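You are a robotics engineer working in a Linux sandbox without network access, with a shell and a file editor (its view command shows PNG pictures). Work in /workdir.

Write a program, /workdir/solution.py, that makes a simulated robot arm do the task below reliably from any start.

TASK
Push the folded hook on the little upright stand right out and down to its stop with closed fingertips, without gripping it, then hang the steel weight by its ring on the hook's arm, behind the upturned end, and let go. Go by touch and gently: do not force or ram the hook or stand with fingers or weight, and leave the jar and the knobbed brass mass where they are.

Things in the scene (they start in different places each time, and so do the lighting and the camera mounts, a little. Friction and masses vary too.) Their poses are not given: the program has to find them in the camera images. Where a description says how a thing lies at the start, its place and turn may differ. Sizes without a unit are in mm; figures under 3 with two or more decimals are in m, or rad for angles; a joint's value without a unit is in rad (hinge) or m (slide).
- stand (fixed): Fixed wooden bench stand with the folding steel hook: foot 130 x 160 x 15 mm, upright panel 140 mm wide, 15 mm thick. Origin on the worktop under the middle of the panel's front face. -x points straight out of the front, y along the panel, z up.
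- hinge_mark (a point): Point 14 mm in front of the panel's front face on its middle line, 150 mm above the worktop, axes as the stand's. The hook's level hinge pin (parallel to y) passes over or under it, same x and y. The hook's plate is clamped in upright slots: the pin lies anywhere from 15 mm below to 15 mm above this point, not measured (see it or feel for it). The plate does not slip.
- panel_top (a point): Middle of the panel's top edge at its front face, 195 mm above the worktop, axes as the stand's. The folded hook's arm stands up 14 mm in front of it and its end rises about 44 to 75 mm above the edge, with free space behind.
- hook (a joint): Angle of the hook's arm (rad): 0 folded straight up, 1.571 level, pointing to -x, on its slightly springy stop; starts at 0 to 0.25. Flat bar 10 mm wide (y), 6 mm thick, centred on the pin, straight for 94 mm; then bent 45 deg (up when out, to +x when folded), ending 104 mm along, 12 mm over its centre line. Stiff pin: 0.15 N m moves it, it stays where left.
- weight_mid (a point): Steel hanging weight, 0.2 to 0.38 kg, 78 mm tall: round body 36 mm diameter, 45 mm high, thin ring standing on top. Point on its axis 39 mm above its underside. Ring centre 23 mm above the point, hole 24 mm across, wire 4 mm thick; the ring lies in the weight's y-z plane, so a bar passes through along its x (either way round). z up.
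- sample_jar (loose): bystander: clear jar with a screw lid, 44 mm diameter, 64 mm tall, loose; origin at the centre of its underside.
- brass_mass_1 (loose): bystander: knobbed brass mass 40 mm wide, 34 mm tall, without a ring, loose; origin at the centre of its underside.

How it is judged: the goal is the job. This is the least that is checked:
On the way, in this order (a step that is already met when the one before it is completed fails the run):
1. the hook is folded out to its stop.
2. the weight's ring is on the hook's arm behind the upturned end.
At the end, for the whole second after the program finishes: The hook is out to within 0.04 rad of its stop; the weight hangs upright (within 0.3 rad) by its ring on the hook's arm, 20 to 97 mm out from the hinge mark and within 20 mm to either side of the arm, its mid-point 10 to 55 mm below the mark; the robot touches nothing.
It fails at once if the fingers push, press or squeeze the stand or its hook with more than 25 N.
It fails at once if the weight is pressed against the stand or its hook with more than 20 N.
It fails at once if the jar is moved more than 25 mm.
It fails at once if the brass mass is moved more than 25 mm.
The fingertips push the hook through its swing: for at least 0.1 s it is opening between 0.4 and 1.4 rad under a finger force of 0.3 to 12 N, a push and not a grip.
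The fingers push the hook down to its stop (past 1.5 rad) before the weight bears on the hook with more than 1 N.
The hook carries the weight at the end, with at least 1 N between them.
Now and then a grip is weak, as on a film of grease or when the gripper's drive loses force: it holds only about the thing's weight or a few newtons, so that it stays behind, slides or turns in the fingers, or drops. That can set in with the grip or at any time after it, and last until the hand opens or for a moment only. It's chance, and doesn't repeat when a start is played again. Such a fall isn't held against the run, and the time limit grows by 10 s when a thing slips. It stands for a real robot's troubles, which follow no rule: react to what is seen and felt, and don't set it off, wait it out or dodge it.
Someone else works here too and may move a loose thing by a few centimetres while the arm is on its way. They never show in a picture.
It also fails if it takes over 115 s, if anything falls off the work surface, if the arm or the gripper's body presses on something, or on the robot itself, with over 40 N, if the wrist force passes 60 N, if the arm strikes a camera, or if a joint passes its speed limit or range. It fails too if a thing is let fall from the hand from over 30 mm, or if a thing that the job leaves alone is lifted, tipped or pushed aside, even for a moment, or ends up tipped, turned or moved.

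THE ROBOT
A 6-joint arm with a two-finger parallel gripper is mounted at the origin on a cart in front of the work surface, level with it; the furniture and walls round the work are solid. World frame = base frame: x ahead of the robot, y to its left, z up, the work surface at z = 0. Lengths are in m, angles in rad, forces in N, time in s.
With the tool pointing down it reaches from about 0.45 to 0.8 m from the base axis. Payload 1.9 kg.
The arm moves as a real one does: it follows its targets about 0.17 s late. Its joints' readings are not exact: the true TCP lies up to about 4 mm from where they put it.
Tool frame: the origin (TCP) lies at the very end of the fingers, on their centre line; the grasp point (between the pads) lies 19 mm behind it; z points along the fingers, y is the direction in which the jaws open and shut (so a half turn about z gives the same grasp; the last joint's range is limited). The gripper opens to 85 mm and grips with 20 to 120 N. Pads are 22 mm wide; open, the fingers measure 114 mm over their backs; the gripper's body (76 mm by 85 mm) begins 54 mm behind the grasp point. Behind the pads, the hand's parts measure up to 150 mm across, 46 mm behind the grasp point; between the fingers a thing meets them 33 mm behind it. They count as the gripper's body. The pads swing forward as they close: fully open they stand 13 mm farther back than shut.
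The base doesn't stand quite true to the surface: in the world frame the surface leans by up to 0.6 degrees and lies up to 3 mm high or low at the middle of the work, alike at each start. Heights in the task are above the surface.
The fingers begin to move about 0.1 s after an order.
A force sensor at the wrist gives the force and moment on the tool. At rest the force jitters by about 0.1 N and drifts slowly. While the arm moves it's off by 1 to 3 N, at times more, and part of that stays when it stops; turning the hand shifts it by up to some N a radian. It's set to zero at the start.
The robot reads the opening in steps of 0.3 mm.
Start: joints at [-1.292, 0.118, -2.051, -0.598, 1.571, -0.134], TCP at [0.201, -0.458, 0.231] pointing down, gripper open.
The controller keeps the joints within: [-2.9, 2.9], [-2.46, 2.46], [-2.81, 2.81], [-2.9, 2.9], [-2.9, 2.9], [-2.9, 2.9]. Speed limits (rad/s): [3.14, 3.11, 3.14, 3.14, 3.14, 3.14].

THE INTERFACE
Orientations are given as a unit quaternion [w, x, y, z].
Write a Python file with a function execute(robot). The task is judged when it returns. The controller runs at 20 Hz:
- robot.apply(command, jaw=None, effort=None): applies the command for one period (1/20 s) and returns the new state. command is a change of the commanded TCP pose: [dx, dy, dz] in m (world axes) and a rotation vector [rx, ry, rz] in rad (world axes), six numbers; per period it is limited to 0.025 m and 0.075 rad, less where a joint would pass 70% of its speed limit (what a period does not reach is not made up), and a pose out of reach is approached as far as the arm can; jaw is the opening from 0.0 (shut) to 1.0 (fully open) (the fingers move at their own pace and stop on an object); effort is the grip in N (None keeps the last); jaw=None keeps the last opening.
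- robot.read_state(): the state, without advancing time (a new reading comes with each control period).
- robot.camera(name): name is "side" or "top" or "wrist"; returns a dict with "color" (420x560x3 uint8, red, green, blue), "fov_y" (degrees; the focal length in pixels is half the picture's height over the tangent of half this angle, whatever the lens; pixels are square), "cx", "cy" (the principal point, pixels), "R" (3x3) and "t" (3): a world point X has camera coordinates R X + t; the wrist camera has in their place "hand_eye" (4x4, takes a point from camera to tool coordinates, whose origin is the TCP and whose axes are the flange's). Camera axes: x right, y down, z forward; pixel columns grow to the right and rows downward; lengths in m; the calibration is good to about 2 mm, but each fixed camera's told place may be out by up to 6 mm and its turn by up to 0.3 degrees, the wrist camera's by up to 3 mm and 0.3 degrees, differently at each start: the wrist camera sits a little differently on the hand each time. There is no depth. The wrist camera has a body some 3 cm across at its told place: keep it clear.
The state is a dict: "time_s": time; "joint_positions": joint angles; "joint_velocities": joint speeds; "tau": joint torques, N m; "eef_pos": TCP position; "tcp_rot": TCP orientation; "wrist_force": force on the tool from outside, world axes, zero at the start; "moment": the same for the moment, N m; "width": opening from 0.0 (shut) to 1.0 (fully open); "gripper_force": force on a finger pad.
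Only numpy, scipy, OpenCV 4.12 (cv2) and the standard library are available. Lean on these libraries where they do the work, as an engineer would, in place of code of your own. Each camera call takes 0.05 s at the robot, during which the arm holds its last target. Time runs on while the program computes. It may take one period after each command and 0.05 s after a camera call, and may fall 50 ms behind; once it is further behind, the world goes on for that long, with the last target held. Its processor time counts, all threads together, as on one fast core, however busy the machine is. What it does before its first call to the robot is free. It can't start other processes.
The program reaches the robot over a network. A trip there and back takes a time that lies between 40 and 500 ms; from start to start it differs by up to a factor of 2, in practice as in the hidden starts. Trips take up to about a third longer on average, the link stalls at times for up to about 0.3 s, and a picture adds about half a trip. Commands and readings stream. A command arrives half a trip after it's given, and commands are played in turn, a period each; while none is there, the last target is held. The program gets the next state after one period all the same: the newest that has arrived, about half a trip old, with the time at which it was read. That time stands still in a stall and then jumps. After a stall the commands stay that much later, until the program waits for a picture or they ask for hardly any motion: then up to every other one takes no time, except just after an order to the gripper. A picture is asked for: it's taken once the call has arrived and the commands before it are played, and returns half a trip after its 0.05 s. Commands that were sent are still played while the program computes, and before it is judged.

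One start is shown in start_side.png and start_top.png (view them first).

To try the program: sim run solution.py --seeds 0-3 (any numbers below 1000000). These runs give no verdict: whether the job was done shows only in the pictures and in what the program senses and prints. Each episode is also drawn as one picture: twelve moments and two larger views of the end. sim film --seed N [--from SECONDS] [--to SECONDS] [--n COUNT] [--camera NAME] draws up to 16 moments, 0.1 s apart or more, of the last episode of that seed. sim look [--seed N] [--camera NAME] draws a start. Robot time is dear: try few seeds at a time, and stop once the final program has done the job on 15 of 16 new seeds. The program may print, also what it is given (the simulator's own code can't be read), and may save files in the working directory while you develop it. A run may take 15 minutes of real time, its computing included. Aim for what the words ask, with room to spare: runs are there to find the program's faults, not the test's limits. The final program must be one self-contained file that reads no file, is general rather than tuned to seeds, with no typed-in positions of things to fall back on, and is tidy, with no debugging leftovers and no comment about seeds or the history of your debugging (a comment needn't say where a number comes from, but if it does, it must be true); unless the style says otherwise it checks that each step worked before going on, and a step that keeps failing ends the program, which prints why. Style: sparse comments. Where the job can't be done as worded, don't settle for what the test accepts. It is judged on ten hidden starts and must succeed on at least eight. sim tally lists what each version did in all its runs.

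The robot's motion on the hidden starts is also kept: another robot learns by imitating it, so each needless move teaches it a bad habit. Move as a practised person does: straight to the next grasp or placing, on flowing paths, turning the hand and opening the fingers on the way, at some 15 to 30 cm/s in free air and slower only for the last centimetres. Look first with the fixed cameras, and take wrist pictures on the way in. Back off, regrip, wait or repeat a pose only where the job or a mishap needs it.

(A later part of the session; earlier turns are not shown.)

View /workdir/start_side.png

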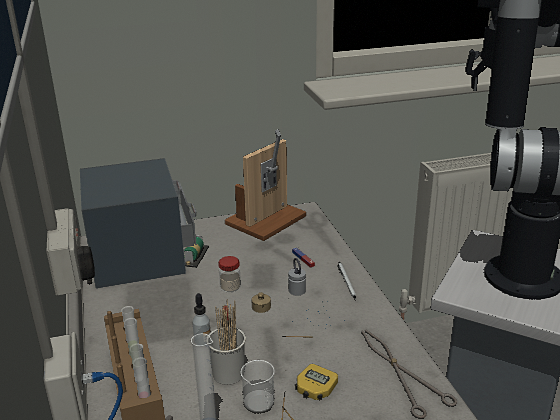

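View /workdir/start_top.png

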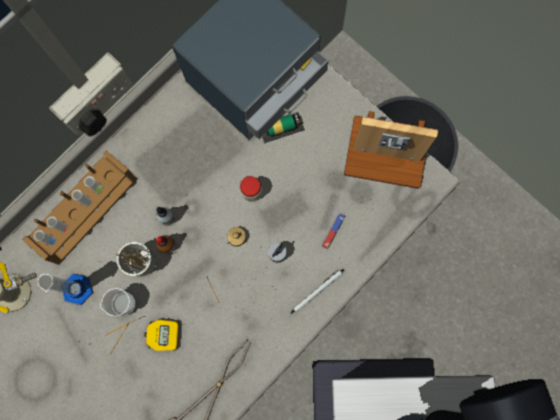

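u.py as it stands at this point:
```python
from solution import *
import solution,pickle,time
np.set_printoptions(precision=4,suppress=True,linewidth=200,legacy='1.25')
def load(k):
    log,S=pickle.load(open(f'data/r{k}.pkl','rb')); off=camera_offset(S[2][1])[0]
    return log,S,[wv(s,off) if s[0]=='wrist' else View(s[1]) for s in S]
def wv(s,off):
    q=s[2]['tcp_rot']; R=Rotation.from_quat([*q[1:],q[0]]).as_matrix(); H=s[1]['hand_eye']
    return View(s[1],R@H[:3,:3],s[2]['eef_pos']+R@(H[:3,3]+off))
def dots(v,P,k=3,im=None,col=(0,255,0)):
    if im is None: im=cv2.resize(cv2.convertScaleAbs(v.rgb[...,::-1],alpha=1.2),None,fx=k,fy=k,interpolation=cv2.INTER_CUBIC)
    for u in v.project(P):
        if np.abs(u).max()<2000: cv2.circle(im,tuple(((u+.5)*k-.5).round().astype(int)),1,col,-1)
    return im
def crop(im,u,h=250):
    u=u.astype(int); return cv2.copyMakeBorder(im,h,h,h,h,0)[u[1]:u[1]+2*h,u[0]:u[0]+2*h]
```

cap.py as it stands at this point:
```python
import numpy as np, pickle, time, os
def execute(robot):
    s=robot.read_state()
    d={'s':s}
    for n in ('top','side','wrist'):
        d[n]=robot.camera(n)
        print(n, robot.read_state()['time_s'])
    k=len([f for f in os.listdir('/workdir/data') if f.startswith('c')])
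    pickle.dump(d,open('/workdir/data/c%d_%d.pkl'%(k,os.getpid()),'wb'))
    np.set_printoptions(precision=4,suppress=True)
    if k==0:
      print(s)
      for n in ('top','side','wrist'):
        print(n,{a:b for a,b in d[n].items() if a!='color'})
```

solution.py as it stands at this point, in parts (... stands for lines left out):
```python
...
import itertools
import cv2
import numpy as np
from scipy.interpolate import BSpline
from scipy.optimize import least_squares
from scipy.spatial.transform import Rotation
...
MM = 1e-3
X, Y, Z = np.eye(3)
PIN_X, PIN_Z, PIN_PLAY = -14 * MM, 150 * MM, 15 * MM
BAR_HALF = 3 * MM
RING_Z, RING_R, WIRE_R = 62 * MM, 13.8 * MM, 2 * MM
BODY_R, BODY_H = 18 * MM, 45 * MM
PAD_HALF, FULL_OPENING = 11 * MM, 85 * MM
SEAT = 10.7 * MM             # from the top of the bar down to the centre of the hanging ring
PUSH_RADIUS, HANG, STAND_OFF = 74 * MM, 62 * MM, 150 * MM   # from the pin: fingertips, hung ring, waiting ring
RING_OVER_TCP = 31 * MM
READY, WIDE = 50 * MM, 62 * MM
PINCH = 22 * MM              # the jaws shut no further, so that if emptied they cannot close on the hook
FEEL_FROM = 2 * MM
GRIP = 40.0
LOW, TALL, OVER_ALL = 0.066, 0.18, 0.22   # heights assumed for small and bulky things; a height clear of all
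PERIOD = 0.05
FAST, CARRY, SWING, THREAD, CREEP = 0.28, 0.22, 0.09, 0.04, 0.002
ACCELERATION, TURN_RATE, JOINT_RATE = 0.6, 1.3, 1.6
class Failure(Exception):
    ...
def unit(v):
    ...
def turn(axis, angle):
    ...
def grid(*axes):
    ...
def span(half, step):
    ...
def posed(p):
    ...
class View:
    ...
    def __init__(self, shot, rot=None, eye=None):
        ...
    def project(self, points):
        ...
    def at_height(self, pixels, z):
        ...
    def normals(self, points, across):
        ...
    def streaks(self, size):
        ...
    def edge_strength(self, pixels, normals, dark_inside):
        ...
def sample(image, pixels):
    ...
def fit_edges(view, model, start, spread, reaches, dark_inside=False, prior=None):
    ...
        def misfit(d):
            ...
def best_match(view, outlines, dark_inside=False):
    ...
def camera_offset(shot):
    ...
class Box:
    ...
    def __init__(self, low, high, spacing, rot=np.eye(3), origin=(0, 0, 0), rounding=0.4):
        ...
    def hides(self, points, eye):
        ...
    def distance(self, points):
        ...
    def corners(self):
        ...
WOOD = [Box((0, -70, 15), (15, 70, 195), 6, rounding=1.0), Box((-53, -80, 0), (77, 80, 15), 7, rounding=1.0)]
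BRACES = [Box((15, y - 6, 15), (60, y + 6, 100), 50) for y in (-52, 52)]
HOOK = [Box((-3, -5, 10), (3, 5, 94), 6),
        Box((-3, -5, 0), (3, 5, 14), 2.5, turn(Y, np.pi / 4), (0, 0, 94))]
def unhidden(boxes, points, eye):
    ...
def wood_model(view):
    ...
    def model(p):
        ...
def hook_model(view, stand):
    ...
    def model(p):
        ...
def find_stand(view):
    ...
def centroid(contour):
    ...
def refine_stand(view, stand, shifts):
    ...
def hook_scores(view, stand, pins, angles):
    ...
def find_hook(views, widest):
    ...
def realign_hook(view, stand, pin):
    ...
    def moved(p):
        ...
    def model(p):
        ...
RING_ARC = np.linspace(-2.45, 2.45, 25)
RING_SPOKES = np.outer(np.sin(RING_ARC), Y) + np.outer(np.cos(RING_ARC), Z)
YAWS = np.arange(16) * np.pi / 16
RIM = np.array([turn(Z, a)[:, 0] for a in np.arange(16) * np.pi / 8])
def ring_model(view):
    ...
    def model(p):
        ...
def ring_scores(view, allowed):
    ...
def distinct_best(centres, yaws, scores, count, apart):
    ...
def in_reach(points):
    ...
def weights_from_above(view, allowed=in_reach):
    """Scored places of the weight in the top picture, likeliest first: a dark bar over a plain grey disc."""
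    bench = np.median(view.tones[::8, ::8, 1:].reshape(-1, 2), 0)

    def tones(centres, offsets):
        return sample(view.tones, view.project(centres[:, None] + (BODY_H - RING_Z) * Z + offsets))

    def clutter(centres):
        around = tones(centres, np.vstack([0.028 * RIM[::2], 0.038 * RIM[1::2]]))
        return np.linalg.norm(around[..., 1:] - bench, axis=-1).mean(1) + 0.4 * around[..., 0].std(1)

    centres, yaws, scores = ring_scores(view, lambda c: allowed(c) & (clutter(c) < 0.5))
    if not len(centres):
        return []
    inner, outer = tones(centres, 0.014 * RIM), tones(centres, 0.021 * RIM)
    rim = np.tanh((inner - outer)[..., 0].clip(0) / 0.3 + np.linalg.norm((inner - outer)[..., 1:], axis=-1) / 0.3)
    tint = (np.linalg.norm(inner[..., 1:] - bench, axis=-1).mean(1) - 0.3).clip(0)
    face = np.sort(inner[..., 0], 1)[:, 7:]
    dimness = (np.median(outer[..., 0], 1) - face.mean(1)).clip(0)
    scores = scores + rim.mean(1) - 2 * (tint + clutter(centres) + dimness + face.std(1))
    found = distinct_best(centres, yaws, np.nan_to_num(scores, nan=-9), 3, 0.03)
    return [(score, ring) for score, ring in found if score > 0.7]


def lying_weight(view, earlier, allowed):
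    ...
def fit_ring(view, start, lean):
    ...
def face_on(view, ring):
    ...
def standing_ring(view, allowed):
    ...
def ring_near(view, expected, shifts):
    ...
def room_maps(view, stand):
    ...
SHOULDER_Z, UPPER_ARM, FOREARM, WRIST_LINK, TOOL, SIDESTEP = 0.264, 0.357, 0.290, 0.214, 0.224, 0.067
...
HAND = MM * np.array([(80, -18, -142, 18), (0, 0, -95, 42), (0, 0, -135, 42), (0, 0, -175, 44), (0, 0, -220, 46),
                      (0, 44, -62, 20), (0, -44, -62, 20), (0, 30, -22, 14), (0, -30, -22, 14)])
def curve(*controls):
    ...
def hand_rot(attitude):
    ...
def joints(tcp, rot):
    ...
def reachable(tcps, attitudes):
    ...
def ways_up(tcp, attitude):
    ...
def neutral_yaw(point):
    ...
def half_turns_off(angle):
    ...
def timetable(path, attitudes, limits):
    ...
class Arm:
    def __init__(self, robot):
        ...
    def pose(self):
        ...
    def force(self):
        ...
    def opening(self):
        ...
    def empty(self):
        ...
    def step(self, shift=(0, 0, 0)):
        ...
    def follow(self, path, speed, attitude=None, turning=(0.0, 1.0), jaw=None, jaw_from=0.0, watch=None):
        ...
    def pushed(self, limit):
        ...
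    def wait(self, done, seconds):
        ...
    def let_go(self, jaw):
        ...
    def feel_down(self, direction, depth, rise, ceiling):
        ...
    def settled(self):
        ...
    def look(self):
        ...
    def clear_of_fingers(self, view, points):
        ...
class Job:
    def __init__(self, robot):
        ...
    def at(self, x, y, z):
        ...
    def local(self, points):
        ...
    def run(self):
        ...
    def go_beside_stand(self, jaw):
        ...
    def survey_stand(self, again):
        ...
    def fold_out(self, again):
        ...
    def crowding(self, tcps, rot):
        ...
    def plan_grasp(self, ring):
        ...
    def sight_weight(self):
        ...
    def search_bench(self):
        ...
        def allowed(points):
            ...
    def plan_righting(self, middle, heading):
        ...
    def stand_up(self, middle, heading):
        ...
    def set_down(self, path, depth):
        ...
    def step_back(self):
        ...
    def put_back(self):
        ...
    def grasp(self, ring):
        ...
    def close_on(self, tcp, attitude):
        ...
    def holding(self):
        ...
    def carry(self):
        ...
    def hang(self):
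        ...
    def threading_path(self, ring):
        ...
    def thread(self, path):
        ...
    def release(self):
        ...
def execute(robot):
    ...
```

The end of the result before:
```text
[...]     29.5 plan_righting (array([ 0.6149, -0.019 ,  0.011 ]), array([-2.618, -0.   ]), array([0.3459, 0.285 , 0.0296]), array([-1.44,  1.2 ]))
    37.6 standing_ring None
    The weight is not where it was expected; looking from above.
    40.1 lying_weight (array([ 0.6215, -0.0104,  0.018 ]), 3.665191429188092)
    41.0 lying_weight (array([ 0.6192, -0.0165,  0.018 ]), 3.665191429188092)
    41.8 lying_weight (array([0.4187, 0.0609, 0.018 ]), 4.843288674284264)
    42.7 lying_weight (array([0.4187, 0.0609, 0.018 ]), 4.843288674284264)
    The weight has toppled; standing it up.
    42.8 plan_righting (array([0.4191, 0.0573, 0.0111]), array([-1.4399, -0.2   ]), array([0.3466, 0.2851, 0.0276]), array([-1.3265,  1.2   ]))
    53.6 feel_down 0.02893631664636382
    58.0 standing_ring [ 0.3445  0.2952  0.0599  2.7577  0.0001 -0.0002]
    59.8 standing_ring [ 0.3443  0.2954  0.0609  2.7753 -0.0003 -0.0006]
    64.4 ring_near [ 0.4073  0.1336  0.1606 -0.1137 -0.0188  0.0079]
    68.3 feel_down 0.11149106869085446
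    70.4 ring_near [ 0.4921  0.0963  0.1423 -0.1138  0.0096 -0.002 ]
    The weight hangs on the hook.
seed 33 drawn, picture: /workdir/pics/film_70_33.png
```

```bash
cd /workdir; mkdir -p keep; for k in 25 27 30 31 32 33; do cp data/r$k.pkl keep/; done; cat > t11.py <<'E'
from u import *
import u
ims=[]
for k in (25,30,31,32,33):
    log,S=pickle.load(open(f'keep/r{k}.pkl','rb')); V0=View(S[0][1]); st=find_stand(V0); o,R=posed(st); last=0
    for s in S[3:]:
        if s[0]!='top' : continue
        if s[2]['time_s']<last+5 and k!=33: continue
        last=s[2]['time_s']; v=View(s[1]); al=lambda p:(((p-o)@R)[:,1]>-.14)&(np.linalg.norm(p-[.42,.1,0],axis=1)<.45)
        t=time.time(); r=lying_weight(v,V0,al); print(k,round(last,1),r,round(time.time()-t,2),[(round(float(a),2),b[:2]) for a,b in weights_from_above(v,al)])
        im=cv2.resize(v.rgb[120:300,280:460,::-1],None,fx=2,fy=2,interpolation=cv2.INTER_CUBIC).copy()
        if r is not None:
            a,b=((v.project(np.array([r[0],r[0]+.054*turn(Z,r[1])[:,0]]))-[280,120])*2).astype(int); cv2.circle(im,tuple(a),3,(0,0,255),-1); cv2.circle(im,tuple(b),2,(0,255,0),-1)
        cv2.putText(im,f'{k} {last:.0f}',(3,15),0,.5,(0,255,255),1); ims.append(im)
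ims+=[ims[0]*0]*(-len(ims)%5)
cv2.imwrite('a.png',np.vstack([np.hstack(ims[i:i+5]) for i in range(0,len(ims),5)]))
E
OMP_NUM_THREADS=1 python3 t11.py; sim film --seed 30 --from 38.5 --to 53.4 --n 16 --camera wrist
```

View /workdir/a.png

View /workdir/pics/part_4_30.png

```text
25 23.2 (array([0.3523, 0.2178, 0.018 ]), 1.9634954084936205) 0.21 []
30 24.9 (array([0.357 , 0.1091, 0.018 ]), 3.5342917352885173) 0.24 []
30 46.0 (array([0.5529, 0.1676, 0.018 ]), 3.272492347489368) 0.22 []
31 24.2 (array([ 0.474 , -0.0358,  0.018 ]), 4.71238898038469) 0.34 []
31 46.9 (array([0.5292, 0.0817, 0.018 ]), 3.4033920413889427) 0.36 []
32 23.8 (array([0.3784, 0.1219, 0.018 ]), 3.796091123087667) 0.3 []
33 24.3 (array([ 0.6225, -0.0111,  0.018 ]), 3.5342917352885173) 0.27 []
33 25.2 (array([0.4187, 0.0622, 0.018 ]), 4.843288674284264) 0.27 []
33 26.1 (array([ 0.6193, -0.0151,  0.018 ]), 3.665191429188092) 0.29 []
33 27.0 (array([0.4187, 0.0622, 0.018 ]), 4.843288674284264) 0.29 []
33 27.9 (array([ 0.6193, -0.0151,  0.018 ]), 3.665191429188092) 0.29 []
33 28.9 (array([ 0.6193, -0.0151,  0.018 ]), 3.665191429188092) 0.3 []
33 39.7 (array([ 0.6215, -0.0091,  0.018 ]), 3.665191429188092) 0.29 []
33 40.5 (array([ 0.6193, -0.0151,  0.018 ]), 3.665191429188092) 0.29 []
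33 41.4 (array([0.4187, 0.0622, 0.018 ]), 4.843288674284264) 0.28 []
33 42.2 (array([0.4187, 0.0622, 0.018 ]), 4.843288674284264) 0.29 []
picture: /workdir/pics/part_4_30.png
```

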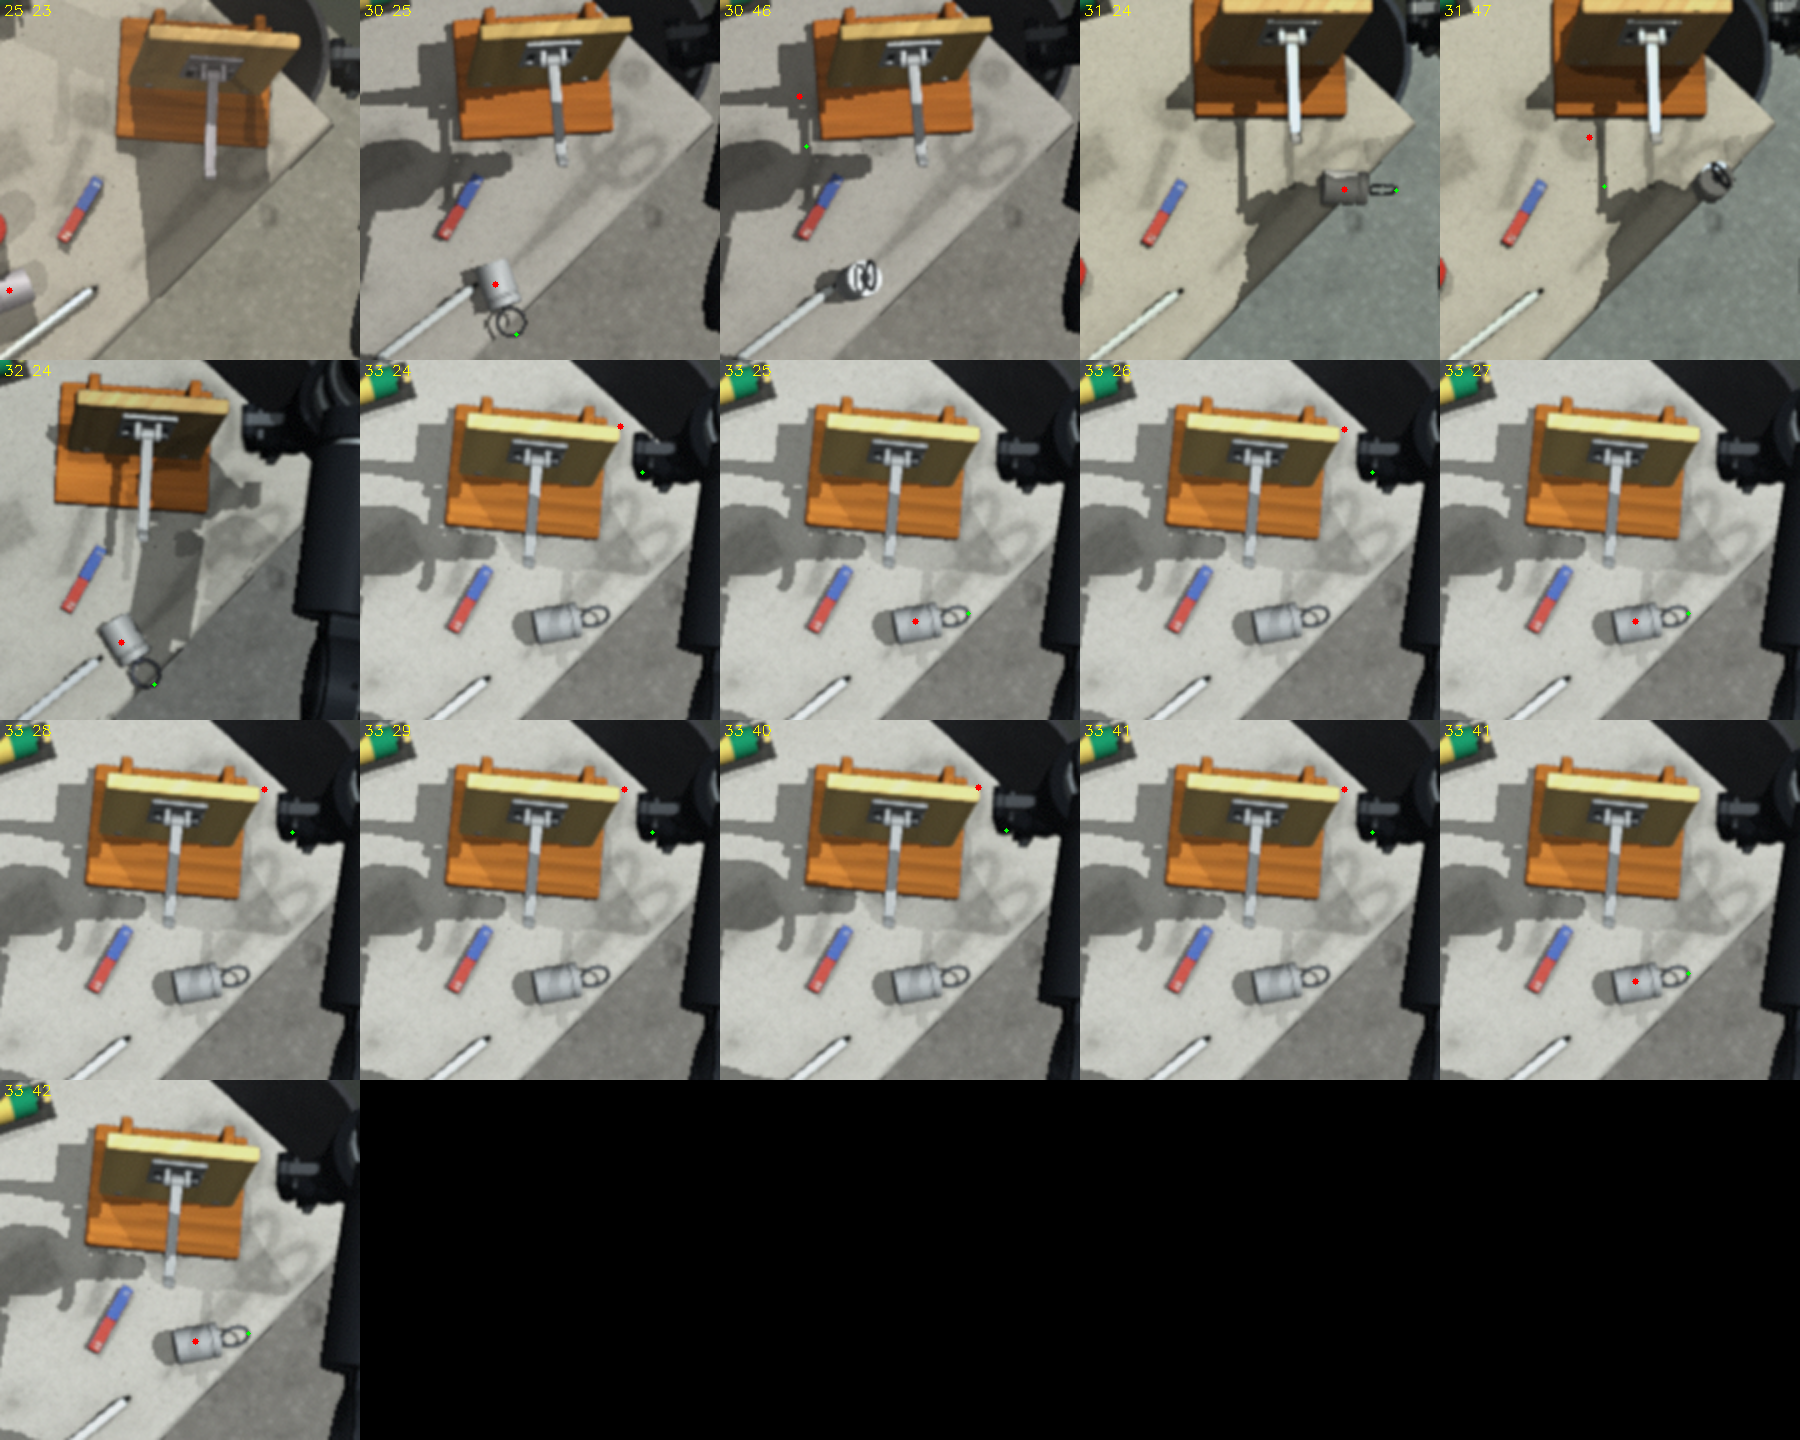

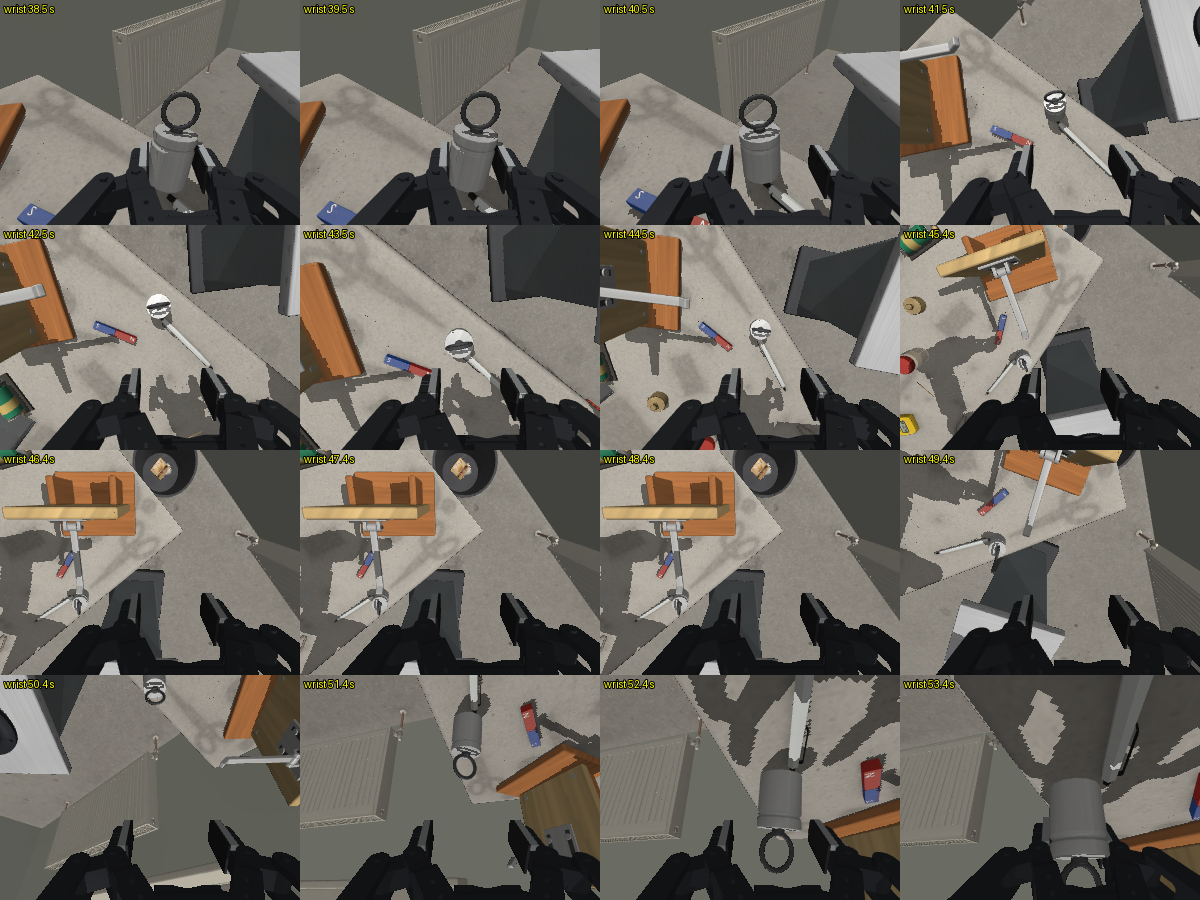

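```bash
cd /workdir; for s in $(seq 34 73); do sim run cap.py --seeds $s >/dev/null; mv data/c0_*.pkl data/s$s.pkl; done
cat > t12.py <<'E'
from u import *
import glob,re
src=open('solution.py').read().replace("if score > 0.7]","]").replace("if score > 0.45]","]"); G={}; exec(src,G)
T=[(k,pickle.load(open(f'data/s{k}.pkl','rb'))) for k in [*range(24),*range(34,74)]]
T=[(k,d['top'],d['wrist']) for k,d in T]
for k,t in ((30,46.0),(31,46.9)):
    S=pickle.load(open(f'keep/r{k}.pkl','rb'))[1]; T.append((k,[s[1] for s in S if abs(s[2]['time_s']-t)<.1][0],S[2][1]))
ims=[];M=[]
for k,top,wr in T:
    v=View(top); w=G['weights_from_above'](v,(lambda c:in_reach(c)&(c[:,1]>-.08))); st=find_stand(v); o,q=camera_offset(wr)
    M.append([k,w[0][0],w[1][0],q,*st[[0,1,3]],*w[0][1][:2]])
    u=v.project(w[0][1][:3]); im=cv2.resize(crop(v.rgb[...,::-1].copy(),u,24),None,fx=3.3,fy=3.3,interpolation=cv2.INTER_CUBIC)
    cv2.putText(im,f'{k} {w[0][0]:.2f} {w[1][0]:.2f}',(2,12),0,.45,(0,0,255),1); ims.append(im)
M=np.array(M); print(M[:-2].min(0),M[:-2].max(0)); print(M[np.argsort(M[:,1]-M[:,2])[:8]])
cv2.imwrite('a.png',np.vstack([np.hstack(ims[i:i+11]) for i in range(0,66,11)]))
E
OMP_NUM_THREADS=1 python3 t12.py
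```

View /workdir/a.png

```text
[ 0.      0.7775  0.4002  0.74    0.5441  0.0259 -0.2488  0.3022  0.1845] [73.      1.5792  0.7707  1.      0.6082  0.1975  0.2928  0.6067  0.4498]
[[30.      0.6078  0.5239  0.8967  0.5676  0.0708  0.0776  0.5339  0.3114]
 [31.      0.5585  0.4592  0.88    0.6074  0.0395  0.0065  0.3833  0.5457]
 [ 1.      0.9235  0.7494  0.86    0.578   0.1385  0.2721  0.6067  0.3802]
 [45.      0.927   0.7438  1.      0.5813  0.0753  0.1961  0.4563  0.3363]
 [43.      0.8845  0.6907  0.86    0.5907  0.0379  0.2114  0.565   0.3892]
 [20.      1.0053  0.7707  0.887   0.5743  0.0701  0.0374  0.3413  0.2512]
 [11.      1.0056  0.7365  0.94    0.5614  0.079  -0.2335  0.4108  0.3282]
 [73.      0.8794  0.5935  1.      0.582   0.0561  0.2891  0.3848  0.2476]]
```

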